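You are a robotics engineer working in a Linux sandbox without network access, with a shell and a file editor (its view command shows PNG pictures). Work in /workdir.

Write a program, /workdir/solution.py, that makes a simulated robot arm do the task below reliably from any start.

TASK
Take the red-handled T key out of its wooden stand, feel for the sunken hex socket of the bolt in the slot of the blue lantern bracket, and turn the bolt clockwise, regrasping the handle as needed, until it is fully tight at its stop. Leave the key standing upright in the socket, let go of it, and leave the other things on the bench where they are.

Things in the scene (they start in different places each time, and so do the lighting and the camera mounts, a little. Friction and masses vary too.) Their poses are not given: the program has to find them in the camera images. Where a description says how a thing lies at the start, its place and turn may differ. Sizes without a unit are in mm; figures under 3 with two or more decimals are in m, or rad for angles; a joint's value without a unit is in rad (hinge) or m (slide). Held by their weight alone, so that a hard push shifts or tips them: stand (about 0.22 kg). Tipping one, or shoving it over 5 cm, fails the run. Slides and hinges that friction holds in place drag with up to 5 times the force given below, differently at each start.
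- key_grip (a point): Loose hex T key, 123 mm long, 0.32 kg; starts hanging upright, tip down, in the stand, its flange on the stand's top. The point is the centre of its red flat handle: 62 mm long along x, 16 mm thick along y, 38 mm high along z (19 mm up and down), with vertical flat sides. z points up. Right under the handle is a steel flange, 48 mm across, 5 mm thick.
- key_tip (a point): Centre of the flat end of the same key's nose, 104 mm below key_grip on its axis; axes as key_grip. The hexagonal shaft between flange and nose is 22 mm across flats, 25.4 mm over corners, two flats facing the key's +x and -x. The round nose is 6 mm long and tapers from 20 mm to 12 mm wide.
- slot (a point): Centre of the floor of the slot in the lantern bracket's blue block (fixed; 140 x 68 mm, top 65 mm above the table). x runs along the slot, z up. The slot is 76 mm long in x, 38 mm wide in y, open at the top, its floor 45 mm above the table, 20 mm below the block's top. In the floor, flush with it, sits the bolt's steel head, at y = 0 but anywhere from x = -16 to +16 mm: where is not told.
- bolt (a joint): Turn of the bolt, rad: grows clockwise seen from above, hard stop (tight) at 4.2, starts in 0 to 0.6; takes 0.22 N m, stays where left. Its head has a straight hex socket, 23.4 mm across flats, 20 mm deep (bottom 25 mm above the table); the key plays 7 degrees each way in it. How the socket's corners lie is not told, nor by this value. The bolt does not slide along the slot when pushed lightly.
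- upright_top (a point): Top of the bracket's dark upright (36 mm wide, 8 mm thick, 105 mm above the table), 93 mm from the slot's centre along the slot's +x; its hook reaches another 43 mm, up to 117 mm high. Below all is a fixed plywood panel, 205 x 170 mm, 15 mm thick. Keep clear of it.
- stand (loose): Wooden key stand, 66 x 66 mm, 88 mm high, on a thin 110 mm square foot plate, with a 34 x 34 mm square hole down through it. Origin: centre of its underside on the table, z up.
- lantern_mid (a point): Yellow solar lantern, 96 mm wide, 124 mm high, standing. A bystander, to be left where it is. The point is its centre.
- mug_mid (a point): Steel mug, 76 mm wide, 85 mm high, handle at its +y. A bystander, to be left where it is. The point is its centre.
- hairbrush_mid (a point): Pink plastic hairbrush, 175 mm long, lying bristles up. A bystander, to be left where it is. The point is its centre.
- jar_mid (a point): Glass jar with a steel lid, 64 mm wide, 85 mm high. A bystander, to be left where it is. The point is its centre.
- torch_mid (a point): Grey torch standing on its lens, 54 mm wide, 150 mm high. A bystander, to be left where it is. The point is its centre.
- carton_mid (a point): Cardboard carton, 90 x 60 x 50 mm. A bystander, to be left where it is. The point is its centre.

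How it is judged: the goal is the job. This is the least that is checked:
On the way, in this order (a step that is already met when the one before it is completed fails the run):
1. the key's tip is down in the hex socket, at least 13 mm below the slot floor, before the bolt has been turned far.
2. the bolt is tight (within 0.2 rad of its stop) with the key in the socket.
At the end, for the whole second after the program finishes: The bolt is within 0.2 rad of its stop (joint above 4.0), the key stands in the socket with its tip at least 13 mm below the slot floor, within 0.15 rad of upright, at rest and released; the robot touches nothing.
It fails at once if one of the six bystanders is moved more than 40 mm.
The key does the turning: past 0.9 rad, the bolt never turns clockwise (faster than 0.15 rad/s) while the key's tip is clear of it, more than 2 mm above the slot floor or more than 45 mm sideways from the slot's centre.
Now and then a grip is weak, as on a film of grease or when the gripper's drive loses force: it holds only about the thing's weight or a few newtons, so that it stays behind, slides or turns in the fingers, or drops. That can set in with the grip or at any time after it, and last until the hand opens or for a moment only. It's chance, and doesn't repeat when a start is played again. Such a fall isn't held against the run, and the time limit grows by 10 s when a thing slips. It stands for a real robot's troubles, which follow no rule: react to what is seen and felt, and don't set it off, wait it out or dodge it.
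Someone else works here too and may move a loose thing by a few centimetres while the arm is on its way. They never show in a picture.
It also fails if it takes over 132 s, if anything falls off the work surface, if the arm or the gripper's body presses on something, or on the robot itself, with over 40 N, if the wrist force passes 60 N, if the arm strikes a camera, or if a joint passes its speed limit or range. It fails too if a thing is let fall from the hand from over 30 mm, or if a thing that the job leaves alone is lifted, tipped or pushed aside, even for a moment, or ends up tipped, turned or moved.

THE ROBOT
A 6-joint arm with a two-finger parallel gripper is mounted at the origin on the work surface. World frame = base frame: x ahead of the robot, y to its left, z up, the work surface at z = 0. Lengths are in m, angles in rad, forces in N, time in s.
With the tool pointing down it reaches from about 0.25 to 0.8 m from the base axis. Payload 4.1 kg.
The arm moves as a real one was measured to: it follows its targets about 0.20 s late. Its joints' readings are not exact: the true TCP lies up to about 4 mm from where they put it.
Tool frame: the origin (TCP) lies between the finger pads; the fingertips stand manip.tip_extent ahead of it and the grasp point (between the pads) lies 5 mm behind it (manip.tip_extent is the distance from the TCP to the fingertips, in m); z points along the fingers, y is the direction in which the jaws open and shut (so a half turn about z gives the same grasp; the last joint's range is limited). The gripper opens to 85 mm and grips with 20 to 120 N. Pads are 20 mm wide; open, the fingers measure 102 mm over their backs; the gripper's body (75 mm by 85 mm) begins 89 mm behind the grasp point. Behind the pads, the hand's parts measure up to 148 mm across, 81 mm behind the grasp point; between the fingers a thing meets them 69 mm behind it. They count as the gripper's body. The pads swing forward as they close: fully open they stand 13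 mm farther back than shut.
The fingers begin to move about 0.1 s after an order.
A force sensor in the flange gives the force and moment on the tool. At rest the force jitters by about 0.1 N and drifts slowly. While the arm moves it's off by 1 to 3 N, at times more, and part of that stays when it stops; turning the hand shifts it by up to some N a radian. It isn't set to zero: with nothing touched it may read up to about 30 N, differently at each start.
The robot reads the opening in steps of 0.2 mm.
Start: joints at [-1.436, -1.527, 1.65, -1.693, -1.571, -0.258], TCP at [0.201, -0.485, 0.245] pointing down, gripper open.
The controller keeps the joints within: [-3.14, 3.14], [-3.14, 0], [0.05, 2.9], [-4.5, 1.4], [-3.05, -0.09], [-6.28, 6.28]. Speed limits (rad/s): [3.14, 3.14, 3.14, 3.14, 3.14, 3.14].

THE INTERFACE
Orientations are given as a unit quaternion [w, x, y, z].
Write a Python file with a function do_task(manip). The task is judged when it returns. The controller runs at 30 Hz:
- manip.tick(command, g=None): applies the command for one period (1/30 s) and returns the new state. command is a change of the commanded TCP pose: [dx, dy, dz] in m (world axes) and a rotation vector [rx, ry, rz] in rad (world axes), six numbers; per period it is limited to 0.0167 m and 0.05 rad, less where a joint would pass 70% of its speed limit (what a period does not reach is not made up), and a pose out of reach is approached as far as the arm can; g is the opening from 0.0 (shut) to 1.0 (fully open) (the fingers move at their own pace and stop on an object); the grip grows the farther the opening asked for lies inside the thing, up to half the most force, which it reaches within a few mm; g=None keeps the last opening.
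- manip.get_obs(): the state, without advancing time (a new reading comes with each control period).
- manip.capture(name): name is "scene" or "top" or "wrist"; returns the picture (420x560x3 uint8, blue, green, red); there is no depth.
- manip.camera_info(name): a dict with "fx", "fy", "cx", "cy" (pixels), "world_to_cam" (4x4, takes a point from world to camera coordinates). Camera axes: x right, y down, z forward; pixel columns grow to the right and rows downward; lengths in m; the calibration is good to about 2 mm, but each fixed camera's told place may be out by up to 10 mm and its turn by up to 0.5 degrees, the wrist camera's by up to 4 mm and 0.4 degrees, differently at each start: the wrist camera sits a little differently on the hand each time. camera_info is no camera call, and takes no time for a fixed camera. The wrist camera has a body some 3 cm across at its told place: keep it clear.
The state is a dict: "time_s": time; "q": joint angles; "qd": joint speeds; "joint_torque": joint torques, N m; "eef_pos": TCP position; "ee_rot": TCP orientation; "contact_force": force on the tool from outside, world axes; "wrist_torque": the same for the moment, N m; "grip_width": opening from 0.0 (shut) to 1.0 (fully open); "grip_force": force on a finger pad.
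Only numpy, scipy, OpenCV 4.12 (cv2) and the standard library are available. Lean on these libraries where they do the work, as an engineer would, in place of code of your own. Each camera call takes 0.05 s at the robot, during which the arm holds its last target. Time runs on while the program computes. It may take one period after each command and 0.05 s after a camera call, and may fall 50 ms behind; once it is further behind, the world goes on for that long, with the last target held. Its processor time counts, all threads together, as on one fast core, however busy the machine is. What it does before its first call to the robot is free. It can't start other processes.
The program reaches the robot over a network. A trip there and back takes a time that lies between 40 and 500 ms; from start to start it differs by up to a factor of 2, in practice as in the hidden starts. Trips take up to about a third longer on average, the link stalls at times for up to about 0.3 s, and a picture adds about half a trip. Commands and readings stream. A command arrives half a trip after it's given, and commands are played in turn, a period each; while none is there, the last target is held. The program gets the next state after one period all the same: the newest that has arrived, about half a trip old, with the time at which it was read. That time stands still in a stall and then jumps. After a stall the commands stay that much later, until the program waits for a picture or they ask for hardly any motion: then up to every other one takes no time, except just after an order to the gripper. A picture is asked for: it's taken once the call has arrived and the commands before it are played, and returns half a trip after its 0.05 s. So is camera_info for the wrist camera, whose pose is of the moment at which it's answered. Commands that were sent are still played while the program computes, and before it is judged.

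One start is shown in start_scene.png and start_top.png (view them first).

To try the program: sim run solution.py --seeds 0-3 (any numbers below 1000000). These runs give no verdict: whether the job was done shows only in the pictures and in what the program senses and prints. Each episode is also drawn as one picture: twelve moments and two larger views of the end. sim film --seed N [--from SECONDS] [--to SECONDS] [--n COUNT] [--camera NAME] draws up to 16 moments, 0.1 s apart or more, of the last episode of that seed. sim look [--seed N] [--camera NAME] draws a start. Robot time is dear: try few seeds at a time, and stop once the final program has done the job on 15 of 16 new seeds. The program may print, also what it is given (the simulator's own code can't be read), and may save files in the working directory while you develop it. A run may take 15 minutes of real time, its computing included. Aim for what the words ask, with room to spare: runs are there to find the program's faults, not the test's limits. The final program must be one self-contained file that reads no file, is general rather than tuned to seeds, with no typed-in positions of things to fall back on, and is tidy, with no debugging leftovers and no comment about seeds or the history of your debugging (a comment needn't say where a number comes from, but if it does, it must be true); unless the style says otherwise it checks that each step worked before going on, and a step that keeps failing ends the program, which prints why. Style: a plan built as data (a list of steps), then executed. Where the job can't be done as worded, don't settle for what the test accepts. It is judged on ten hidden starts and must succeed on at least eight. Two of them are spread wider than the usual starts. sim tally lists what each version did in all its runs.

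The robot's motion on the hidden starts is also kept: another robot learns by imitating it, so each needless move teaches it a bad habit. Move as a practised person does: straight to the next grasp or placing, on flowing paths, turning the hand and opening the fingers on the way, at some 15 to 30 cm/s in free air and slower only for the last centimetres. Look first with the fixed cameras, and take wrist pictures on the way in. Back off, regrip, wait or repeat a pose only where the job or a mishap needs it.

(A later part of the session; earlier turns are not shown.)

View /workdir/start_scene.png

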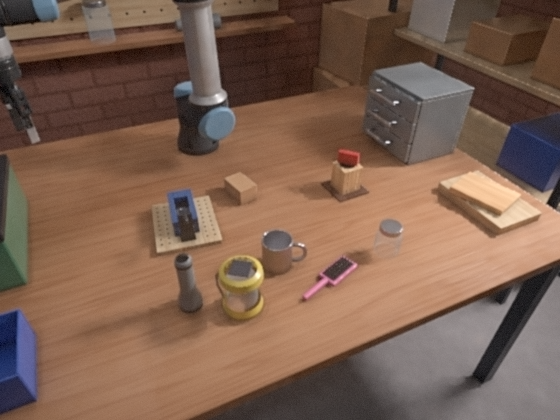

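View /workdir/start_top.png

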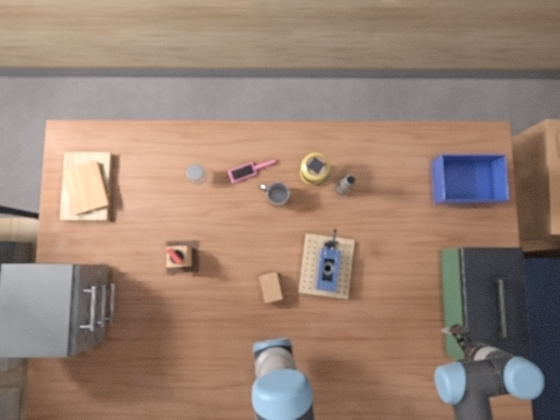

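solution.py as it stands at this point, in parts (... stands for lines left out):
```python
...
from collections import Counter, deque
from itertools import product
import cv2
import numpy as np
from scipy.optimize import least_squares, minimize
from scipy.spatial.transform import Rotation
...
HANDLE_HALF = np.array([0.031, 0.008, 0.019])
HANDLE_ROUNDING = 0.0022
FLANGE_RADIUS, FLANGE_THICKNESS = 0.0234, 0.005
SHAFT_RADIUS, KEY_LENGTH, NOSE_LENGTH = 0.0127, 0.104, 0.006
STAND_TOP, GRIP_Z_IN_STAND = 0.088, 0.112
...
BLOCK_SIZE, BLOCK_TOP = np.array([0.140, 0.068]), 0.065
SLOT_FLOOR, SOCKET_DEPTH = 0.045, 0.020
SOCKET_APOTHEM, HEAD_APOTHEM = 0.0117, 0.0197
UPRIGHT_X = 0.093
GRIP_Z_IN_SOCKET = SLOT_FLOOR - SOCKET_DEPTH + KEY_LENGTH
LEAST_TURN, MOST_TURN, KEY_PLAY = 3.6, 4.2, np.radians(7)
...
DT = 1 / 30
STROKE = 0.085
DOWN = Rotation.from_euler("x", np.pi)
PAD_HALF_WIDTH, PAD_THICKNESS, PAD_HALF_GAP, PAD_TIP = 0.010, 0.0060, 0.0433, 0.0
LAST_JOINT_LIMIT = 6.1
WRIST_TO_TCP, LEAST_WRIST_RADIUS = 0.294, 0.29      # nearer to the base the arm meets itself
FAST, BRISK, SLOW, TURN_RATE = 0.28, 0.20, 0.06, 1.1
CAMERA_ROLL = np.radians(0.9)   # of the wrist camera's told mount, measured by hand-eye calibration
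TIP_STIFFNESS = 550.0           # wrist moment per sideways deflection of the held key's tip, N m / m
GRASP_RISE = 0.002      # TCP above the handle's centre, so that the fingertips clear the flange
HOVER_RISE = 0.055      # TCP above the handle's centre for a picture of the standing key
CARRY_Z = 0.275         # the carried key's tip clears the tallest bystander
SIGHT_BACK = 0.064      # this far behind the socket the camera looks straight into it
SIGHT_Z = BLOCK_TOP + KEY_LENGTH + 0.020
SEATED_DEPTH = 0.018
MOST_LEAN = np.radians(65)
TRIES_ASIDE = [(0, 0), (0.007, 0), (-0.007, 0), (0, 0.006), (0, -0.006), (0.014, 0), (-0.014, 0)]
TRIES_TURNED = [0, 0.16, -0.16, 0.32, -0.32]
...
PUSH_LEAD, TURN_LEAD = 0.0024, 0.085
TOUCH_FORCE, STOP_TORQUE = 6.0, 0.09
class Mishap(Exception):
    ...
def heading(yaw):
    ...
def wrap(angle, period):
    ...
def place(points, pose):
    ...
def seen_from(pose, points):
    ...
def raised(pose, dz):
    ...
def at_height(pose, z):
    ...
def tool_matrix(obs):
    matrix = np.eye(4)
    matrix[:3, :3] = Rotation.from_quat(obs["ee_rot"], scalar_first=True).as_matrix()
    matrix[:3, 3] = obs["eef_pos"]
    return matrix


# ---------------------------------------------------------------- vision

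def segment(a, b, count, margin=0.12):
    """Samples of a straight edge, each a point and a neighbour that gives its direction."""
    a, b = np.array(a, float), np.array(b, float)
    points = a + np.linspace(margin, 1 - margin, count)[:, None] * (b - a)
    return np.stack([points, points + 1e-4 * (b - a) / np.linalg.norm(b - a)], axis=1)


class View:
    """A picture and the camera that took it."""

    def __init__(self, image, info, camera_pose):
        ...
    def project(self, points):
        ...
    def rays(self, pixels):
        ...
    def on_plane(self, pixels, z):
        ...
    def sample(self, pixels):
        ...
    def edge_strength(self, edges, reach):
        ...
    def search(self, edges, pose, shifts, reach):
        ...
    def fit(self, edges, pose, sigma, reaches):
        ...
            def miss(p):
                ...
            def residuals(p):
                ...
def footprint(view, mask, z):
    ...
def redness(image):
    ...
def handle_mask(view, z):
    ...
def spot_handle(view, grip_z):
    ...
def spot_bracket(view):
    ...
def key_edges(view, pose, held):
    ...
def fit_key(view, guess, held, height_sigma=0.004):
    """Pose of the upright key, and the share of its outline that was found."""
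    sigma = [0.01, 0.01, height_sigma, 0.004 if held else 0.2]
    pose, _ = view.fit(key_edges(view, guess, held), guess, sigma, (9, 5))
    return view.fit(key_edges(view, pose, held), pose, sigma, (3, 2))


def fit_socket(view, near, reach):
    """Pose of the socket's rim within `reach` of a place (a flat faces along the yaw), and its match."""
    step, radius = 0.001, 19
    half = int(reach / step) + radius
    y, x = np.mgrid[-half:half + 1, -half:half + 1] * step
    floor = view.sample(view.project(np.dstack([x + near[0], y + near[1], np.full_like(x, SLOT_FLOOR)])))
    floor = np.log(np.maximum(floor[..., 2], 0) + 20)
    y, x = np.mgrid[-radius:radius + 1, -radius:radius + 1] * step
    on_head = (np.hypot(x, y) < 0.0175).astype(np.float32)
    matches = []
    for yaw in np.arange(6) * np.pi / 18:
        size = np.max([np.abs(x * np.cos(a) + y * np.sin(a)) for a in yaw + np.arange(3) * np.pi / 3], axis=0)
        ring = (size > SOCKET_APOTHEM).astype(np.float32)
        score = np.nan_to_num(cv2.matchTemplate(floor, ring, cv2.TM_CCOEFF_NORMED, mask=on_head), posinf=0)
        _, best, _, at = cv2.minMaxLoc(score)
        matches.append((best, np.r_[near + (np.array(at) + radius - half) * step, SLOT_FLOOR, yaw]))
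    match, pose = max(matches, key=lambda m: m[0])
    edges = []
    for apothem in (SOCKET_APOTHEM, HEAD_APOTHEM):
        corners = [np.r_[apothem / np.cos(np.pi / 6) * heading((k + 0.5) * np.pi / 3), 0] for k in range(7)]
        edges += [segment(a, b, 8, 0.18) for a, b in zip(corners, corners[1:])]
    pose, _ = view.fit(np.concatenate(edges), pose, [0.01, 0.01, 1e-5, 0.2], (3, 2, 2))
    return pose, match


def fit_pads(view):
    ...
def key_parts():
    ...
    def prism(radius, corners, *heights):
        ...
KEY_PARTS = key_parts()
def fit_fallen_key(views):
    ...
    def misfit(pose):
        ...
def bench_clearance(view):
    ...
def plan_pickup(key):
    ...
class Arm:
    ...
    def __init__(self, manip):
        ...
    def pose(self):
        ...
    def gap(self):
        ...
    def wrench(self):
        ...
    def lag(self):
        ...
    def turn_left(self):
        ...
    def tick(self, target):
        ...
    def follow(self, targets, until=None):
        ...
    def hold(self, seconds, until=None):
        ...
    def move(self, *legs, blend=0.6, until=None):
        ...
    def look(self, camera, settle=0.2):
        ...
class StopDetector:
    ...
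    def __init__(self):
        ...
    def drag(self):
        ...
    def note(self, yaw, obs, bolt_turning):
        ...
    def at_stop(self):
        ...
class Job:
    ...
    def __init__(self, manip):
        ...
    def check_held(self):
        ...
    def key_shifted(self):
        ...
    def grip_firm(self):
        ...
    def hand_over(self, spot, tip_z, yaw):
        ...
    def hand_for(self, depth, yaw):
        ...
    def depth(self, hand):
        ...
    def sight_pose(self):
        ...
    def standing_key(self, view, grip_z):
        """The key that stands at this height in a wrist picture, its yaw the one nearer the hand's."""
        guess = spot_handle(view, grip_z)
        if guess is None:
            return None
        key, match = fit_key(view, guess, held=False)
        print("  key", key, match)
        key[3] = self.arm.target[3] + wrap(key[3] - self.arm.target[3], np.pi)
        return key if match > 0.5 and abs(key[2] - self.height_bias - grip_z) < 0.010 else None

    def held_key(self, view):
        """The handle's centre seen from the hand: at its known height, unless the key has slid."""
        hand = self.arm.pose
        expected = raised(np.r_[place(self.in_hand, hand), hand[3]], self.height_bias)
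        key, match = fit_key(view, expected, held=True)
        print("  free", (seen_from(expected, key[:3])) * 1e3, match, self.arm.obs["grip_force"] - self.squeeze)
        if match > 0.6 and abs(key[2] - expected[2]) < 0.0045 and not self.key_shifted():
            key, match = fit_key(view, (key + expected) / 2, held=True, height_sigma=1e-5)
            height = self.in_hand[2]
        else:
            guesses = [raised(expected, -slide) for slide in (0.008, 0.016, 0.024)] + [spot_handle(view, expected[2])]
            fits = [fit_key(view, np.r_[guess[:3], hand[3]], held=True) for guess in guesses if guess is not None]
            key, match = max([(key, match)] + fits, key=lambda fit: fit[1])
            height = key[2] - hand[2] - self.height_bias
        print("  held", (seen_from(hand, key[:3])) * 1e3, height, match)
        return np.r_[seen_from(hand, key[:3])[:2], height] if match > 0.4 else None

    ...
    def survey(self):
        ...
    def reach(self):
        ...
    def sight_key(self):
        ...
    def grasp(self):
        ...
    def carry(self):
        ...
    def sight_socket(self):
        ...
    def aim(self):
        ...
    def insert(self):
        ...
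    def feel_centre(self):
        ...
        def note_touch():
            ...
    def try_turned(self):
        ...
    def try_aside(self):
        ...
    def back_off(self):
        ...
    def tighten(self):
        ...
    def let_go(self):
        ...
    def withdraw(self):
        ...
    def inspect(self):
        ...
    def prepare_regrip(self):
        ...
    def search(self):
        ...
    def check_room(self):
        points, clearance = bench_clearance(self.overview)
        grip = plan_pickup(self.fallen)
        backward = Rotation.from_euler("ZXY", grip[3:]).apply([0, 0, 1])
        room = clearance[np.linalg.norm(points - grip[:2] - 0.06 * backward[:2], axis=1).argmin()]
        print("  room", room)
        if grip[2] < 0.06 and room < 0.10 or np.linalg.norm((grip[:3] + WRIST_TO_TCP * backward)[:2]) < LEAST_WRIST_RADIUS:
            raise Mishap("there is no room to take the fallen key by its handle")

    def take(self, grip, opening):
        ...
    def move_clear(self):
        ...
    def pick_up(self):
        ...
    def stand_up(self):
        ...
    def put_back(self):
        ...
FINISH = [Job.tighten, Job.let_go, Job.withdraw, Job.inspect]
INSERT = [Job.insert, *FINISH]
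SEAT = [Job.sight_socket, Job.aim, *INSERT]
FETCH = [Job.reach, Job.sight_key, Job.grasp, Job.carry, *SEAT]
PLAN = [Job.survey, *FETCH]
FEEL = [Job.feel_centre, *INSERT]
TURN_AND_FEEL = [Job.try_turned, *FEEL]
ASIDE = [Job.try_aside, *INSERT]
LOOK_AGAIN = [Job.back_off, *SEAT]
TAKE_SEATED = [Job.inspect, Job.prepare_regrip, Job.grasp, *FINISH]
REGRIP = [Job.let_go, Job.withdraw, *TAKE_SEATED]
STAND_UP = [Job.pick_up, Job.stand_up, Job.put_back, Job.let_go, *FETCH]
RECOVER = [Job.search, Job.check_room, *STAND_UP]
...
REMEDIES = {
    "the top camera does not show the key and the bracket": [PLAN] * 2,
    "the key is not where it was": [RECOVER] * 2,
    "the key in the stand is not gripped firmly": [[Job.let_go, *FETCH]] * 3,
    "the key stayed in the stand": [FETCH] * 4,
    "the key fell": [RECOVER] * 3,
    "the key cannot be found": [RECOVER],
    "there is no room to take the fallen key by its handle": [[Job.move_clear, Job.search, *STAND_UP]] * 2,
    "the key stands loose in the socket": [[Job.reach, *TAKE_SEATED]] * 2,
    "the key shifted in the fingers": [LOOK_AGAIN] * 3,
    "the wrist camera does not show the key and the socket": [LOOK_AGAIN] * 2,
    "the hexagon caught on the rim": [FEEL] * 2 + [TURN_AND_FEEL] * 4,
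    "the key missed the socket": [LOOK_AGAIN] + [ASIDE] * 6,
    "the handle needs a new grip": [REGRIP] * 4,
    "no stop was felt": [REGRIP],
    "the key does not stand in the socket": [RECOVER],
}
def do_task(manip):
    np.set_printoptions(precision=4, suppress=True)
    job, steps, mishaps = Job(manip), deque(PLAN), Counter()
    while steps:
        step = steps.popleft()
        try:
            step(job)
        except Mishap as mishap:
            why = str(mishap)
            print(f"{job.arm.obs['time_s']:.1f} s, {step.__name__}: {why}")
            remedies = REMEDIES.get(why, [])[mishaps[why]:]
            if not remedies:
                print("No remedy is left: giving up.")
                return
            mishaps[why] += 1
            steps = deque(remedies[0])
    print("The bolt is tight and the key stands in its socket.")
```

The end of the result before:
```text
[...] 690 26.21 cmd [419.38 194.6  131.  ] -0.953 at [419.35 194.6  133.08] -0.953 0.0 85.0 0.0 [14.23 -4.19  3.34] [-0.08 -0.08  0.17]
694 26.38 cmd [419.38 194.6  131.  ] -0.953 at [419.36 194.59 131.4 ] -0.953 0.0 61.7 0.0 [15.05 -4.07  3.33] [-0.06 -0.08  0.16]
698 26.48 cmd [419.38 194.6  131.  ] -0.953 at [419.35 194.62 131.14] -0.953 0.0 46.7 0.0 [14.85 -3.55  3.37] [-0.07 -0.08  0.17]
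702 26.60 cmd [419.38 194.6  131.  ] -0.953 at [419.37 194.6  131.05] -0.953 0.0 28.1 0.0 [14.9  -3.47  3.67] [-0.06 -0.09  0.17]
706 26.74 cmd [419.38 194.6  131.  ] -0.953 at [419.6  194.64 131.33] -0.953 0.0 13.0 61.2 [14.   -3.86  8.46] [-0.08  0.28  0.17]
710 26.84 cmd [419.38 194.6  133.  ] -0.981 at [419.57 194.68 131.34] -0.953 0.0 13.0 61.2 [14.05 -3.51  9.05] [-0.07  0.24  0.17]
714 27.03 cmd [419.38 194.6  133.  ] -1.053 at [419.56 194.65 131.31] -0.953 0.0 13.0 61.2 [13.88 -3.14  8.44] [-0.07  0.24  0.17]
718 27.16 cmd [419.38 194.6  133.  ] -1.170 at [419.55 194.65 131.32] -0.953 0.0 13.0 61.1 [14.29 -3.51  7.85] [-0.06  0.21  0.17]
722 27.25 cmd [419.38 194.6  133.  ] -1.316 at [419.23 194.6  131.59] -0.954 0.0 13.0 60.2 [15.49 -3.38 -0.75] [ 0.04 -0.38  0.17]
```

```bash
cd /workdir && cat > dev/ev3.py <<'E'
import pickle,sys,glob;sys.path.insert(0,'dev');sys.path.insert(0,'.')
from solution import *
np.set_printoptions(precision=2,suppress=True,linewidth=220)
def load(n):
    d=pickle.load(open(n,'rb'));info,o=d['info']['wrist'];X=np.linalg.inv(info['world_to_cam']@tool_matrix(o));X[:3,:3]=Rotation.from_euler('z',CAMERA_ROLL).as_matrix()@X[:3,:3]
    def step(i):return [m for m,k in d['marks'] if k<i or k==0][-1]
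    P={}
    for p in d['pics']:
        if p['cam']=='wrist':P.setdefault(step(p['i']),[]).append(p)
    return d,info,X,P
def hand(o):
    T=tool_matrix(o);return np.r_[T[:3,3],np.arctan2(T[1,0],T[0,0])]
def draw(v,pose,held,col=(0,255,0),im=None,z=2):
    if im is None: im=cv2.resize(v.image.astype(np.uint8),None,fx=z,fy=z,interpolation=cv2.INTER_CUBIC)
    for p in v.project(place(key_edges(v,pose,held)[:,0],pose)):cv2.circle(im,tuple(np.int32((p+.5)*z)),1,col,-1)
    return im
if __name__=='__main__':
    d,info,X,P=load('dev/runs/%s.pkl'%sys.argv[1])
    pads,q=fit_pads(View(P['sight_key'][0]['im'],info,X));X[:3,3]-=pads[:3]
    p=P['sight_key'][-1];v=View(p['im'],info,tool_matrix(p['o'])@X);g=spot_handle(v,.112);k,kq=fit_key(v,g,False);print(g*1e3,k*1e3,kq)
    a=draw(v,k,False,im=draw(v,g,False,(255,0,0)));a2=cv2.resize(handle_mask(v,.112).astype(np.uint8)*255,None,fx=2,fy=2)
    p=P['sight_socket'][0];v=View(p['im'],info,tool_matrix(p['o'])@X);h=hand(p['o']);k,hq=fit_key(v,raised(h,-.002),True);print((k-h)*1e3,hq)
    cv2.imwrite('dev/a.png',np.hstack([a[:,260:860],cv2.cvtColor(a2,8)[:,260:860],draw(v,k,True)[:,260:860]]))
E
python3 dev/ev3.py w_160_31
```

View /workdir/dev/a.png

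```text
[ 580.37 -275.62  112.    275.71] [ 577.31 -276.01  106.04  262.11] 0.5169491525423728
[-0.21 -0.08 -3.51 -2.54] 0.8076923076923077
```

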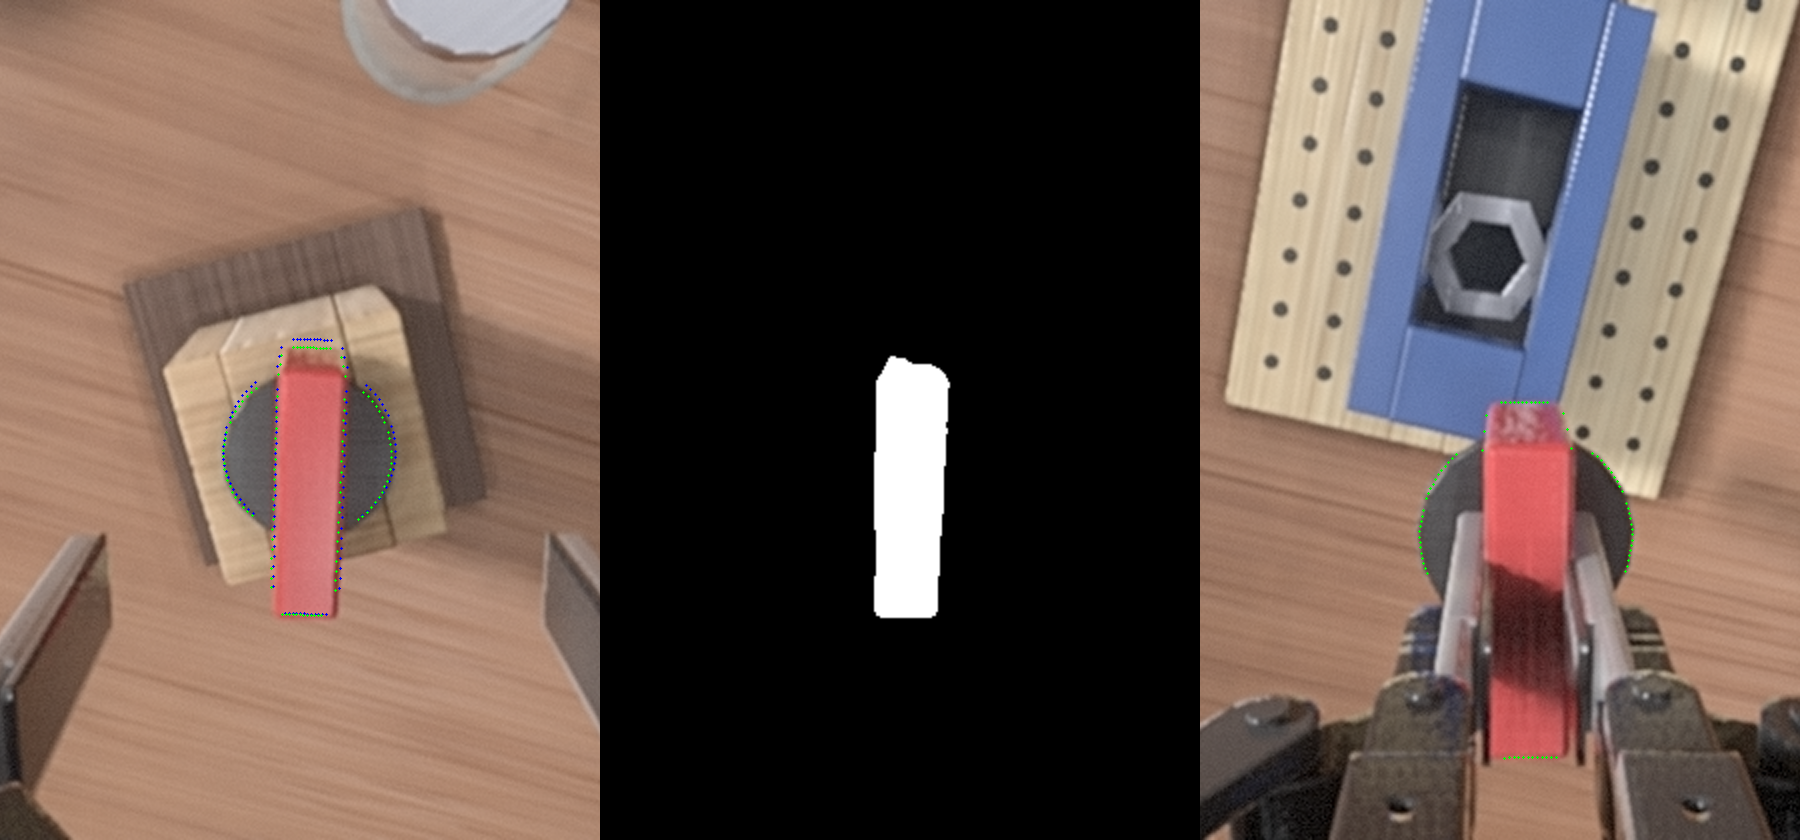

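```bash
cd /workdir && cat > dev/ev4.py <<'E'
from ev3 import *
import time
def fk(view,guess,held,hs1,hs=.004):
    sigma=[.01,.01,hs,.004 if held else .2]
    pose,_=view.fit(key_edges(view,guess,held),guess,[.01,.01,hs1,sigma[3]],(9,5))
    return view.fit(key_edges(view,pose,held),pose,sigma,(3,2))
seen=set();T=[]
for n in sorted(glob.glob('dev/runs/[cdefw]_*')):
    if n[11:] in seen: continue
    d,info,X,P=load(n)
    if 'sight_key' not in P: continue
    seen.add(n[11:])
    pads,q=fit_pads(View(P['sight_key'][0]['im'],info,X));X[:3,3]-=pads[:3]
    row=[]
    for st,z,i in(('sight_key',.112,0),('sight_socket',0,0),('inspect',.129,-1)):
        if st not in P: row+=[np.nan]*6;continue
        p=P[st][i];v=View(p['im'],info,tool_matrix(p['o'])@X);g=spot_handle(v,z) if z else raised(hand(p['o']),-.002)
        for hs1 in(.004,1e-5):
            k,m=fk(v,g,not z,hs1);row+=[(k[2]-g[2])*1e3,seen_from(g,k[:3])[0]*1e3,m]
    T.append(row);print(n[9:].ljust(14),' | '.join('%5.1f %5.1f %.2f'%tuple(row[i:i+3]) for i in range(0,18,3)))
print(np.nanmean(T,0));print(np.nanstd(T,0))
E
cd /workdir && PYTHONPATH=dev python3 dev/ev4.py
```

```text
Traceback (most recent call last):
  File "/workdir/dev/ev4.py", line 1, in <module>
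    from ev3 import *
  File "/workdir/dev/ev3.py", line 2, in <module>
    from solution import *
  File "/workdir/solution.py", line 10, in <module>
    import cv2
ModuleNotFoundError: No module named 'cv2'
```

```bash
cd /workdir && python3 dev/ev4.py
```

```text
c_170_51.pkl    -1.7  -2.0 0.75 |  -1.4  -1.9 0.77 |  -1.1   0.4 0.95 |  -1.1   0.4 0.94 |   1.3   2.6 0.89 |   1.2   2.7 0.86
c_21_62.pkl     -0.2  -0.2 0.66 |  -0.2  -0.2 0.64 |   1.5  -0.4 0.79 |   1.6  -0.3 0.82 |   4.1  -0.8 0.75 |   4.1  -0.8 0.76
c_32_33.pkl     -2.2  -3.3 0.81 |  -2.1  -3.2 0.81 |  -2.1   0.0 0.94 |  -2.1   0.0 0.94 |   1.5   2.2 0.91 |   1.6   2.1 0.89
c_68_8.pkl      -0.6  -1.9 0.84 |  -0.6  -1.9 0.84 |  -0.8  -0.0 0.92 |  -0.8  -0.0 0.92 |   1.3   2.0 0.84 |   1.3   2.0 0.81
c_6_206.pkl      2.1  -0.8 0.81 |   2.0  -0.9 0.78 |   1.6  -0.2 0.86 |   1.6  -0.2 0.87 |   3.1   0.8 0.64 |   3.2   0.8 0.67
c_76_240.pkl    -0.8   1.4 0.78 |  -0.9   1.4 0.79 |  -4.3  -0.1 0.83 |  -1.9   0.3 0.90 |   nan   nan nan |   nan   nan nan
d_112_87.pkl    -2.6  -1.7 0.82 |  -2.5  -1.7 0.82 |  -2.5   0.1 0.94 |  -2.5   0.1 0.94 |   2.8   0.3 0.73 |   2.9   0.3 0.75
d_3_122.pkl     -4.4  -3.8 0.92 |  -4.4  -3.8 0.92 |  -4.7   0.0 0.87 |  -4.7   0.0 0.88 |  -4.3  -3.5 0.77 |  -4.2  -3.5 0.78
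d_40_15.pkl     -0.1  -1.4 0.87 |  -0.1  -1.4 0.86 |  -0.4  -0.8 0.85 |  -0.4  -0.8 0.87 |   3.5   1.1 0.73 |   3.0   1.2 0.75
d_49_145.pkl    -0.5  -3.2 0.78 |  -0.5  -3.2 0.77 |   0.9  -1.0 0.82 |   0.9  -1.0 0.82 |   4.5   0.3 0.73 |   4.3   0.4 0.75
d_61_48.pkl     -0.6  -1.0 0.82 |  -0.5  -1.0 0.82 |  -1.4  -0.3 0.94 |  -1.4  -0.3 0.95 |   2.7   0.8 0.84 |   2.6   0.8 0.84
d_74_21.pkl      0.8  -1.5 0.84 |   0.7  -1.6 0.81 |  -1.7  -0.1 0.88 |  -1.8  -0.1 0.91 |   3.3   1.9 0.89 |   3.3   2.0 0.90
d_75_105.pkl    -0.1  -0.7 0.86 |  -0.2  -0.8 0.86 |  -5.0  -1.0 0.94 |  -4.8  -0.9 0.92 |   3.6  -0.3 0.84 |   3.4  -0.2 0.83
e_188_65.pkl    -0.7  -1.5 0.80 |  -0.7  -1.5 0.81 |  -7.5  -5.2 0.22 |  -3.1  -2.4 0.24 |   nan   nan nan |   nan   nan nan
e_32_65.pkl      0.6  -2.0 0.79 |   0.8  -2.0 0.79 |   nan   nan nan |   nan   nan nan |   nan   nan nan |   nan   nan nan
e_38_92.pkl     -0.7  -1.2 0.92 |  -0.7  -1.1 0.92 |   nan   nan nan |   nan   nan nan |   nan   nan nan |   nan   nan nan
e_80_10.pkl     -1.4  -2.9 0.86 |  -1.3  -2.8 0.86 |   nan   nan nan |   nan   nan nan |   nan   nan nan |   nan   nan nan
e_83_90.pkl      1.4  -1.0 0.88 |   1.3  -1.1 0.89 |   nan   nan nan |   nan   nan nan |   nan   nan nan |   nan   nan nan
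e_93_39.pkl     -2.0  -3.2 0.87 |  -2.1  -3.2 0.87 |   nan   nan nan |   nan   nan nan |   nan   nan nan |   nan   nan nan
w_160_31.pkl    -6.0  -3.0 0.52 |  -1.6  -2.3 0.75 |  -1.5  -0.2 0.81 |  -1.5  -0.2 0.81 |   1.2   1.0 0.74 |   1.2   1.0 0.74
w_61_272.pkl    -0.7  -1.3 0.88 |  -0.7  -1.3 0.87 |  -1.7  -0.6 0.94 |  -1.7  -0.6 0.94 |   3.1   1.0 0.78 |   2.9   1.0 0.81
w_62_161.pkl     0.0  -2.8 0.85 |   0.0  -2.8 0.85 |  -1.0  -0.9 0.91 |  -1.0  -0.9 0.94 |   3.0   0.1 0.78 |   2.9   0.2 0.78
w_94_12.pkl     -1.3  -1.5 0.80 |  -1.3  -1.5 0.81 |  -1.0  -1.5 0.88 |  -1.0  -1.5 0.88 |   1.9   1.0 0.76 |   1.9   1.0 0.75
[-0.94 -1.76  0.81 -0.73 -1.72  0.82 -1.81 -0.65  0.85 -1.41 -0.46  0.86  2.3   0.66  0.79  2.22  0.68  0.79]
[1.71 1.16 0.08 1.31 1.13 0.06 2.28 1.21 0.16 1.71 0.68 0.16 1.96 1.39 0.07 1.91 1.39 0.06]
```

```bash
cd /workdir && python3 - <<'E'
import re
s=open('solution.py').read()
def rep(a,b,n=1):
    global s
    assert s.count(a)==n,(a,s.count(a))
    s=s.replace(a,b)
rep('''    sigma = [0.01, 0.01, height_sigma, 0.004 if held else 0.2]
    pose, _ = view.fit(key_edges(view, guess, held), guess, sigma, (9, 5))
    return view.fit(key_edges(view, pose, held), pose, sigma, (3, 2))
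''','''    yaw_sigma = 0.004 if held else 0.2
    pose, _ = view.fit(key_edges(view, guess, held), guess, [0.01, 0.01, KNOWN, yaw_sigma], (9, 5))
    return view.fit(key_edges(view, pose, held), pose, [0.01, 0.01, height_sigma, yaw_sigma], (3, 2))
''')
rep("height_sigma=1e-5","height_sigma=KNOWN")
rep("[0.01, 0.01, 1e-5, 0.2]","[0.01, 0.01, KNOWN, 0.2]")
rep('''# ---------------------------------------------------------------- vision

''','''# ---------------------------------------------------------------- vision

KNOWN = 1e-5    # the sigma of a coordinate that a fit is to leave alone


''')
rep('''            guesses = [raised(expected, -slide) for slide in (0.008, 0.016, 0.024)] + [spot_handle(view, expected[2])]
''','''            guesses = [raised(expected, -slide) for slide in np.arange(1, 6) * 0.005]
            guesses.append(spot_handle(view, expected[2]))
''')
rep("return key if match > 0.5 and","return key if match > 0.45 and")
rep('''        if grip[2] < 0.06 and room < 0.10 or np.linalg.norm((grip[:3] + WRIST_TO_TCP * backward)[:2]) < LEAST_WRIST_RADIUS:
''','''        wrist_radius = np.linalg.norm(grip[:2] + WRIST_TO_TCP * backward[:2])
        if (grip[2] < 0.06 and room < 0.10) or wrist_radius < LEAST_WRIST_RADIUS:
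''')
open('dev/sol_dbg.py','w').write(s)
s=re.sub(r'^ *print\("  .*\n','',s,flags=re.M)
rep("    np.set_printoptions(precision=4, suppress=True)\n","")
open('solution.py','w').write(s)
E
awk 'length>120{print FILENAME": "FNR": "length}' solution.py; grep -n 'print(' solution.py; python3 -m pyflakes solution.py 2>&1 | head; python3 - <<'E'
import re
s=open('/workdir/solution.py').read()
for n in sorted(set(re.findall(r'\b[A-Z][A-Z_]{2,}\b',s))|set(re.findall(r'def (\w+)',s))|set(re.findall(r'self\.(\w+)',s))):
    if len(re.findall(r'\b'+n+r'\b',s))<2: print('once',n)
E
sed -n '/^class Job/,$p' solution.py
```

```text
177:def footprint(view, mask, z):
212:    centre, yaw, size = footprint(view, mask, grip_z + 0.015)
220:    patches = [footprint(view, labels == k, BLOCK_TOP) for k in range(1, count) if 200 < stats[k, 4] < 2000]
746:                print(f"Felt the stop after {self.turned:.2f} rad of turning against {self.stop.drag:.2f} N m.")
927:            print(f"{job.arm.obs['time_s']:.1f} s, {step.__name__}: {why}")
930:                print("No remedy is left: giving up.")
934:    print("The bolt is tight and the key stands in its socket.")
once BORDER_REPLICATE
once INTER_CUBIC
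once TM_CCOEFF_NORMED
once ZYZ
once do_task
class Job:
    """The steps, and what they hand on to each other."""

    def __init__(self, manip):
        self.arm = Arm(manip)
        self.overview = None        # the top camera's picture of the start
        self.key = None             # the key's pose where it was last known to be
        self.fallen = None          # the full pose of a fallen key
        self.upright_lean = None    # the hand's roll and pitch that stand the picked-up key upright
        self.key_turn = None        # of the picked-up key's handle against the hand's yaw
        self.stand = None           # where the key stood in its stand
        self.slot = None
        self.socket = None          # the socket's rim; its yaw is the hand's as the key goes in
        self.in_hand = None         # the handle's centre, seen from the hand
        self.squeeze = None         # the grip force when in_hand was last known
        self.height_bias = 0.0      # of heights measured with the wrist camera
        self.mount_checked = False
        self.free_wrench = None     # the wrist sensor's reading while nothing is touched
        self.tries_aside = self.tries_turned = 0
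        self.turned = 0.0           # by the key in the socket, all told
        self.zero_yaw = None        # the seated key's yaw from which `turned` counts
        self.stop = StopDetector()

    # -------- what is felt and seen

    def check_held(self):
        if self.arm.gap < 0.006:
            hand = self.arm.pose
            if np.linalg.norm(hand[:2] - self.key[:2]) < 0.015 and self.key[2] == GRIP_Z_IN_STAND:
                raise Mishap("the key stayed in the stand")
            self.key = at_height(hand, 0.05)
            raise Mishap("the key fell")

    def key_shifted(self):
        return abs(self.arm.obs["grip_force"] - self.squeeze) > 3.5

    def grip_firm(self):
        return self.arm.obs["grip_force"] > 50 and 0.010 < self.arm.gap < 0.0145

    def hand_over(self, spot, tip_z, yaw):
        """The hand's pose that holds the key's tip at this height over a spot."""
        return np.r_[place(-self.in_hand, np.r_[spot[:2], tip_z + KEY_LENGTH, yaw]), yaw]

    def hand_for(self, depth, yaw):
        return self.hand_over(self.socket, SLOT_FLOOR - depth, yaw)

    def depth(self, hand):
        return SLOT_FLOOR + KEY_LENGTH - hand[2] - self.in_hand[2]

    def sight_pose(self):
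        yaw = self.slot[3] + np.clip(self.arm.target[3] - self.slot[3], -0.5, 0.5)
        return np.r_[self.slot[:2] - SIGHT_BACK * heading(yaw), SIGHT_Z, yaw]

    def standing_key(self, view, grip_z):
        """The key that stands at this height in a wrist picture, its yaw the one nearer the hand's."""
        guess = spot_handle(view, grip_z)
        if guess is None:
            return None
        key, match = fit_key(view, guess, held=False)
        key[3] = self.arm.target[3] + wrap(key[3] - self.arm.target[3], np.pi)
        return key if match > 0.45 and abs(key[2] - self.height_bias - grip_z) < 0.010 else None

    def held_key(self, view):
        """The handle's centre seen from the hand: at its known height, unless the key has slid."""
        hand = self.arm.pose
        expected = raised(np.r_[place(self.in_hand, hand), hand[3]], self.height_bias)
        key, match = fit_key(view, expected, held=True)
        if match > 0.6 and abs(key[2] - expected[2]) < 0.0045 and not self.key_shifted():
            key, match = fit_key(view, (key + expected) / 2, held=True, height_sigma=KNOWN)
            height = self.in_hand[2]
        else:
            guesses = [raised(expected, -slide) for slide in np.arange(1, 6) * 0.005]
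            guesses.append(spot_handle(view, expected[2]))
            fits = [fit_key(view, np.r_[guess[:3], hand[3]], held=True) for guess in guesses if guess is not None]
            key, match = max([(key, match)] + fits, key=lambda fit: fit[1])
            height = key[2] - hand[2] - self.height_bias
        return np.r_[seen_from(hand, key[:3])[:2], height] if match > 0.4 else None

    # -------- fetching the key

    def survey(self):
        self.overview = self.arm.look("top")
        self.key, self.slot = spot_handle(self.overview, GRIP_Z_IN_STAND), spot_bracket(self.overview)
        if self.key is None or self.slot is None:
            raise Mishap("the top camera does not show the key and the bracket")
        on_the_way = (2 * self.slot[3] + self.arm.target[3]) / 3
        self.key[3] = on_the_way + wrap(self.key[3] - on_the_way, np.pi)

    def reach(self):
        arm = self.arm
        arm.opening = 1.0
        hover = raised(self.key, HOVER_RISE)
        way = hover - arm.target
        distance = np.linalg.norm(way[:2])
        over_bystanders = [(at_height(hover - way * 0.07 / distance, 0.215), FAST)] if distance > 0.12 else []
        arm.move(*over_bystanders, (np.r_[hover, 0, 0], BRISK))

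    def sight_key(self):
        arm = self.arm
        view = arm.look("wrist")
        if not self.mount_checked:
            pads, match = fit_pads(View(view.image, arm.lens, arm.mount))
            if match > 0.5:
                arm.mount[:3, 3] -= pads[:3]
                self.mount_checked = True
                view = View(view.image, arm.lens, tool_matrix(arm.obs) @ arm.mount)
        key = self.standing_key(view, self.key[2])
        if key is None:
            raise Mishap("the key is not where it was")
        self.height_bias = key[2] - self.key[2]
        self.key = self.stand = at_height(key, self.key[2])

    def grasp(self):
        arm, free = self.arm, self.arm.wrench
        blocked = arm.move((raised(self.key, 0.04), 0.12), (raised(self.key, GRASP_RISE), 0.10), blend=0.4,
                           until=lambda: (arm.wrench - free)[2] > 2 * TOUCH_FORCE)
        if not blocked:
            arm.opening = 0.0
        if blocked or not arm.hold(arm.lag + 1.0, until=self.grip_firm):
            raise Mishap("the key in the stand is not gripped firmly" if self.key[2] == GRIP_Z_IN_STAND
                         else "the handle needs a new grip")
        arm.hold(2 * DT)
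        self.in_hand, self.squeeze = np.array([0, 0, -GRASP_RISE]), arm.obs["grip_force"]

    def carry(self):
        arm, sight = self.arm, self.sight_pose()
        arm.move((at_height(arm.target, CARRY_Z), BRISK), (at_height(sight, CARRY_Z), FAST), (sight, BRISK),
                 until=self.check_held)

    # -------- seating it

    def sight_socket(self):
        arm = self.arm
        view = arm.look("wrist")
        self.check_held()
        hand, in_hand = arm.pose, self.held_key(view)
        socket, match = fit_socket(view, self.slot[:2], 0.045)
        if in_hand is None or match < 0.65:
            raise Mishap("the wrist camera does not show the key and the socket")
        self.in_hand, self.squeeze = in_hand, arm.obs["grip_force"]
        turn = wrap(socket[3] - hand[3], np.pi / 3)
        if arm.turn_left + turn < MOST_TURN + 0.5:
            turn += np.pi / 3
        self.socket = np.r_[socket[:2] + (arm.target - hand)[:2], SLOT_FLOOR, hand[3] + turn]
        self.tries_aside = self.tries_turned = 0

    def aim(self):
        arm, yaw = self.arm, self.socket[3]
        above = self.hand_for(SLOT_FLOOR - BLOCK_TOP - 0.008, yaw)
        legs = [(above, 0.15), (self.hand_for(-0.002, yaw), SLOW)]
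        if arm.target[2] < above[2]:
            legs.insert(0, (at_height(arm.target, above[2] + 0.01), 0.1))
        self.free_wrench = None
        if arm.move(*legs, blend=0.5, until=self.key_shifted):
            raise Mishap("the key shifted in the fingers")

    def insert(self):
        """Lower the key by feel until its hexagon is well down in the socket."""
        arm, yaw = self.arm, self.socket[3]
        depth = entry = self.depth(arm.target)
        deadline, readings = arm.obs["time_s"] + 25, deque(maxlen=8)
        while (reached := self.depth(arm.pose)) < SEATED_DEPTH - PUSH_LEAD:
            self.check_held()
            if self.free_wrench is None:
                readings.append(arm.wrench)
                if reached > entry - 0.001:
                    self.free_wrench = np.median(readings, axis=0)
            elif (arm.wrench - self.free_wrench)[2] > TOUCH_FORCE or arm.obs["time_s"] > deadline:
                arm.tick(self.hand_for(reached - 0.001, yaw))
                if abs(reached - NOSE_LENGTH) < 0.0045:
                    raise Mishap("the hexagon caught on the rim")
                raise Mishap("the key missed the socket")
            limit = min(max(reached, entry) + PUSH_LEAD, SEATED_DEPTH)
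            depth = max(depth, min(depth + PUSH_LEAD / arm.lag * DT, limit))
            arm.tick(self.hand_for(depth, yaw))
        self.zero_yaw = yaw + self.turned

    def feel_centre(self):
        """Run the nose once round the socket's walls and take the centre of where it touched."""
        arm, yaw = self.arm, self.socket[3]
        centre, touches = arm.target, []

        def note_touch():
            felt = arm.wrench - self.free_wrench
            if np.linalg.norm(felt[3:5]) > 0.15 and felt[2] < 3:
                touches.append((arm.pose - centre)[:2] + felt[[4, 3]] * [-1, 1] / TIP_STIFFNESS)

        share = np.linspace(0, 1, 70)
        radius = 0.0045 * np.interp(share, [0, 0.12, 0.88, 1], [0, 1, 1, 0])
        circle = radius * heading(2.6 * np.pi * share)
        arm.follow(centre + np.c_[circle.T, np.zeros((len(share), 2))], until=note_touch)
        arm.hold(arm.lag / 2, until=note_touch)
        if len(touches) < 15:
            raise Mishap("the key missed the socket")
        walls = heading(yaw + np.arange(6) * np.pi / 3)
        fit = least_squares(lambda p: np.r_[((touches - p[:2]) @ walls).max(axis=1) - p[2], p[2] - 0.0024],
                            [0, 0, 0.0024], loss="soft_l1", f_scale=3e-4, x_scale=1e-3, gtol=1e-12)
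        self.socket[:2] += fit.x[:2]
        self.in_hand[2] += self.depth(centre) - (NOSE_LENGTH - 0.001)
        arm.move((self.hand_for(self.depth(centre), yaw), SLOW), blend=0.2)

    def try_turned(self):
        arm = self.arm
        self.tries_turned += 1
        self.socket[3] += TRIES_TURNED[self.tries_turned] - TRIES_TURNED[self.tries_turned - 1]
        arm.hold(arm.lag)
        before = arm.wrench
        arm.move((self.hand_for(self.depth(arm.target), self.socket[3]), SLOW), blend=0.3)
        arm.hold(arm.lag)
        self.free_wrench += arm.wrench - before

    def try_aside(self):
        arm, yaw = self.arm, self.socket[3]
        self.tries_aside += 1
        shift = np.subtract(TRIES_ASIDE[self.tries_aside], TRIES_ASIDE[self.tries_aside - 1])
        self.socket[:3] = place(np.r_[shift, 0], self.socket)
        depth = min(self.depth(arm.target), 0) - 0.002
        arm.move((raised(arm.target, self.depth(arm.target) - depth), SLOW), (self.hand_for(depth, yaw), 0.03),
                 blend=0.2)
        arm.hold(arm.lag)

    def back_off(self):
        arm = self.arm
        arm.move((at_height(arm.target, SIGHT_Z + 0.01), 0.1), (raised(self.sight_pose(), 0.01), 0.15),
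                 blend=0.3, until=self.check_held)

    # -------- turning the bolt

    def tighten(self):
        """Turn briskly as far as the stop cannot be, then gently until the torque rises."""
        arm = self.arm
        start = yaw = arm.target[3]
        brisk_end, deadline = self.zero_yaw - LEAST_TURN, arm.obs["time_s"] + 30
        rate, gentle = 0.0, TURN_LEAD / arm.lag
        while self.turned < MOST_TURN + 2 * KEY_PLAY + 0.4 and arm.obs["time_s"] < deadline:
            if not self.grip_firm() or arm.turn_left < 0:
                raise Mishap("the handle needs a new grip")
            now = arm.pose[3]
            self.turned = self.zero_yaw - now
            self.stop.note(now, arm.obs, bolt_turning=start - now > 0.45)
            if self.turned > LEAST_TURN - 0.2 and self.stop.at_stop():
                print(f"Felt the stop after {self.turned:.2f} rad of turning against {self.stop.drag:.2f} N m.")
                return
            rate = min(rate + 2.5 * DT, TURN_RATE, np.sqrt(gentle ** 2 + 4 * max(yaw - brisk_end, 0)))
            yaw = min(yaw, max(yaw - rate * DT, min(now, brisk_end) - TURN_LEAD))
            arm.tick(self.hand_for(SEATED_DEPTH, yaw))
        raise Mishap("no stop was felt")

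    def let_go(self):
        arm = self.arm
        arm.opening, gap = 1.0, arm.gap
        if not arm.hold(arm.lag + 1.0, until=lambda: arm.gap > min(gap + 0.009, 0.08)):
            raise Mishap("the fingers did not open")

    def withdraw(self):
        self.arm.move((at_height(self.arm.target, GRIP_Z_IN_SOCKET + HOVER_RISE), BRISK), blend=0.4)

    def inspect(self):
        key = self.standing_key(self.arm.look("wrist"), GRIP_Z_IN_SOCKET)
        if key is None or np.linalg.norm(key[:2] - self.socket[:2]) > 0.015:
            self.key = at_height(self.socket, 0.05)
            raise Mishap("the key does not stand in the socket")
        self.key = at_height(key, GRIP_Z_IN_SOCKET)

    def prepare_regrip(self):
        """Centre on the seated key, half a turn back if the last joint could not finish from here."""
        self.socket[:2] = self.key[:2]
        self.turned = self.zero_yaw - self.key[3]
        if self.arm.turn_left < MOST_TURN + 0.5 - (self.zero_yaw - self.arm.target[3]):
            self.key[3] += np.pi
            self.zero_yaw += np.pi

    # -------- after a fall

    def search(self):
        """Find the key with the scene camera, then measure how it lies from two wrist pictures."""
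        arm = self.arm
        arm.opening = 1.0
        arm.move((np.r_[at_height(arm.target, CARRY_Z), arm.lean], BRISK),
                 (np.r_[at_height(arm.target, CARRY_Z), 0, 0], BRISK), blend=0.4)
        yaw, views = arm.target[3], [arm.look("scene")]
        for aside, z in ((0, CARRY_Z), (0.06, 0.21), (-0.06, 0.21)):
            spot = spot_handle(views[-1], 0.05)
            self.key = self.key if spot is None else spot
            arm.move((np.r_[place(np.array([-0.045, aside, 0]), np.r_[self.key[:2], z, yaw]), yaw], BRISK))
            views.append(arm.look("wrist", settle=0.4))
        self.fallen = fit_fallen_key(views[-2:])
        if self.fallen is None:
            raise Mishap("the key cannot be found")
        centre, (x_axis, _, up) = self.fallen[:3], Rotation.from_rotvec(self.fallen[3:]).as_matrix().T
        self.key = np.r_[centre, yaw + wrap(np.arctan2(x_axis[1], x_axis[0]) - yaw, np.pi)]
        at_bracket = np.linalg.norm(centre[:2] - self.slot[:2]) < 0.04
        if not at_bracket and abs(centre[2] - GRIP_Z_IN_STAND) < 0.015 and up[2] > 0.85:
            self.key[2] = GRIP_Z_IN_STAND
            raise Mishap("the key stayed in the stand")
        if at_bracket and abs(centre[2] - GRIP_Z_IN_SOCKET) < 0.008 and up[2] > 0.95:
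            self.key[2] = GRIP_Z_IN_SOCKET
            self.socket, self.zero_yaw = at_height(self.key, SLOT_FLOOR), self.key[3] + self.turned
            raise Mishap("the key stands loose in the socket")

    def check_room(self):
        points, clearance = bench_clearance(self.overview)
        grip = plan_pickup(self.fallen)
        backward = Rotation.from_euler("ZXY", grip[3:]).apply([0, 0, 1])
        room = clearance[np.linalg.norm(points - grip[:2] - 0.06 * backward[:2], axis=1).argmin()]
        wrist_radius = np.linalg.norm(grip[:2] + WRIST_TO_TCP * backward[:2])
        if (grip[2] < 0.06 and room < 0.10) or wrist_radius < LEAST_WRIST_RADIUS:
            raise Mishap("there is no room to take the fallen key by its handle")

    def take(self, grip, opening):
        """Come in along the fingers, the last part by feel, and close on the fallen key."""
        arm = self.arm
        backward = np.r_[Rotation.from_euler("ZXY", grip[3:]).apply([0, 0, 1]), 0, 0, 0]
        before = grip + 0.06 * backward
        arm.opening = opening
        arm.move((np.r_[before[:2], 0.21, before[3:]], BRISK), (before, 0.15), (grip + 0.012 * backward, SLOW))
        free = arm.wrench
        if arm.move((grip, PUSH_LEAD / arm.lag), blend=0.2, until=lambda: np.linalg.norm((arm.wrench - free)[:3]) > 8):
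            arm.tick(np.r_[arm.pose[:3], grip[3:]] + 0.002 * backward)
        arm.opening = 0.0
        if not arm.hold(arm.lag + 1.0, until=lambda: arm.obs["grip_force"] > 45 and arm.gap > 0.008):
            raise Mishap("the key fell")

    def move_clear(self):
        """Take the fallen key by its shaft and lay it on the nearest free wood, across the reach."""
        arm = self.arm
        shaft = place(np.array([0, 0, -0.055]), self.fallen)
        to_tip = shaft - self.fallen[:3]
        yaw = arm.target[3] + wrap(np.arctan2(to_tip[1], to_tip[0]) - arm.target[3], np.pi)
        self.take(np.r_[shaft[:2], max(shaft[2], 0.019), yaw, 0, 0], opening=0.5)
        hangs = arm.target[2] - min(place(part, self.fallen)[:, 2].min() for part in KEY_PARTS)
        points, clearance = bench_clearance(self.overview)
        cost = np.linalg.norm(points - shaft[:2], axis=1) - 10 * np.minimum(clearance, 0.14)
        spot = points[np.where(np.abs(np.linalg.norm(points, axis=1) - 0.47) < 0.1, cost, np.inf).argmin()]
        across = np.arctan2(spot[1], spot[0]) + np.pi / 2
        self.key = np.r_[spot, hangs + 0.009, yaw + wrap(across - yaw, np.pi)]
        arm.move((at_height(arm.target, 0.2), BRISK), (at_height(self.key, 0.2), BRISK),
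                 (raised(self.key, 0.02), 0.15), (self.key, 0.04), until=self.check_held)
        arm.hold(0.2)
        self.let_go()

    def pick_up(self):
        arm, grip = self.arm, plan_pickup(self.fallen)
        self.take(grip, opening=1.0)
        to_tool = Rotation.from_quat(arm.obs["ee_rot"], scalar_first=True).inv()
        yaw, _, pitch = ((to_tool * Rotation.from_rotvec(self.fallen[3:])).inv() * DOWN).as_euler("ZXY")
        self.key_turn, self.upright_lean = -yaw, [0, pitch]     # the jaws have squared and centred the key
        centre = to_tool.apply(self.fallen[:3] - arm.obs["eef_pos"]) * [1, 0, 1]
        self.in_hand = (Rotation.from_euler("y", pitch) * DOWN).apply(centre)

    def stand_up(self):
        """Carry the key to above its stand and lean the hand until the key hangs upright."""
        arm = self.arm
        outward = np.arctan2(self.stand[1], self.stand[0])
        yaw = outward / 2 - np.copysign(np.pi / 2, outward)     # the wrist goes toward the bench's middle
        above = self.hand_over(self.stand, STAND_TOP + 0.008, yaw)
        high = at_height(above, CARRY_Z)
        arm.move((at_height(arm.target, 0.23), 0.15), (np.r_[high, 0, 0], BRISK),
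                 (np.r_[high, self.upright_lean], BRISK), (above, 0.12), until=self.check_held)
        self.key = np.r_[self.stand[:3], self.slot[3] + wrap(yaw + self.key_turn - self.slot[3], np.pi)]

    def put_back(self):
        """Lower the key into the stand by feel, trying a little aside whenever it lands on the rim."""
        arm, above = self.arm, self.arm.target
        for shift in TRIES_ASIDE:
            start = np.r_[place(np.r_[shift, 0], above), above[3]]
            arm.move((at_height(arm.target, above[2]), SLOW), (start, SLOW), blend=0.2)
            arm.hold(arm.lag, until=self.check_held)
            free = arm.wrench
            arm.move((raised(start, -0.022), PUSH_LEAD / arm.lag), (at_height(start, GRIP_Z_IN_STAND + 0.008), 0.04),
                     blend=0.2, until=lambda: (arm.wrench - free)[2] > TOUCH_FORCE)
            if arm.target[2] < GRIP_Z_IN_STAND + 0.02:
                arm.hold(0.3)
                return
        raise Mishap("the key does not go back into its stand")


# ---------------------------------------------------------------- the plan

FINISH = [Job.tighten, Job.let_go, Job.withdraw, Job.inspect]
INSERT = [Job.insert, *FINISH]
SEAT = [Job.sight_socket, Job.aim, *INSERT]
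FETCH = [Job.reach, Job.sight_key, Job.grasp, Job.carry, *SEAT]
PLAN = [Job.survey, *FETCH]

FEEL = [Job.feel_centre, *INSERT]
TURN_AND_FEEL = [Job.try_turned, *FEEL]
ASIDE = [Job.try_aside, *INSERT]
LOOK_AGAIN = [Job.back_off, *SEAT]
TAKE_SEATED = [Job.inspect, Job.prepare_regrip, Job.grasp, *FINISH]
REGRIP = [Job.let_go, Job.withdraw, *TAKE_SEATED]
STAND_UP = [Job.pick_up, Job.stand_up, Job.put_back, Job.let_go, *FETCH]
RECOVER = [Job.search, Job.check_room, *STAND_UP]

# For each mishap, the plan for the rest of the job after its first, second, ... occurrence.
REMEDIES = {
    "the top camera does not show the key and the bracket": [PLAN] * 2,
    "the key is not where it was": [RECOVER] * 2,
    "the key in the stand is not gripped firmly": [[Job.let_go, *FETCH]] * 3,
    "the key stayed in the stand": [FETCH] * 4,
    "the key fell": [RECOVER] * 3,
    "the key cannot be found": [RECOVER],
    "there is no room to take the fallen key by its handle": [[Job.move_clear, Job.search, *STAND_UP]] * 2,
    "the key stands loose in the socket": [[Job.reach, *TAKE_SEATED]] * 2,
    "the key shifted in the fingers": [LOOK_AGAIN] * 3,
    "the wrist camera does not show the key and the socket": [LOOK_AGAIN] * 2,
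    "the hexagon caught on the rim": [FEEL] * 2 + [TURN_AND_FEEL] * 4,
    "the key missed the socket": [LOOK_AGAIN] + [ASIDE] * 6,
    "the handle needs a new grip": [REGRIP] * 4,
    "no stop was felt": [REGRIP],
    "the key does not stand in the socket": [RECOVER],
}


def do_task(manip):
    job, steps, mishaps = Job(manip), deque(PLAN), Counter()
    while steps:
        step = steps.popleft()
        try:
            step(job)
        except Mishap as mishap:
            why = str(mishap)
            print(f"{job.arm.obs['time_s']:.1f} s, {step.__name__}: {why}")
            remedies = REMEDIES.get(why, [])[mishaps[why]:]
            if not remedies:
                print("No remedy is left: giving up.")
                return
            mishaps[why] += 1
            steps = deque(remedies[0])
    print("The bolt is tight and the key stands in its socket.")
```

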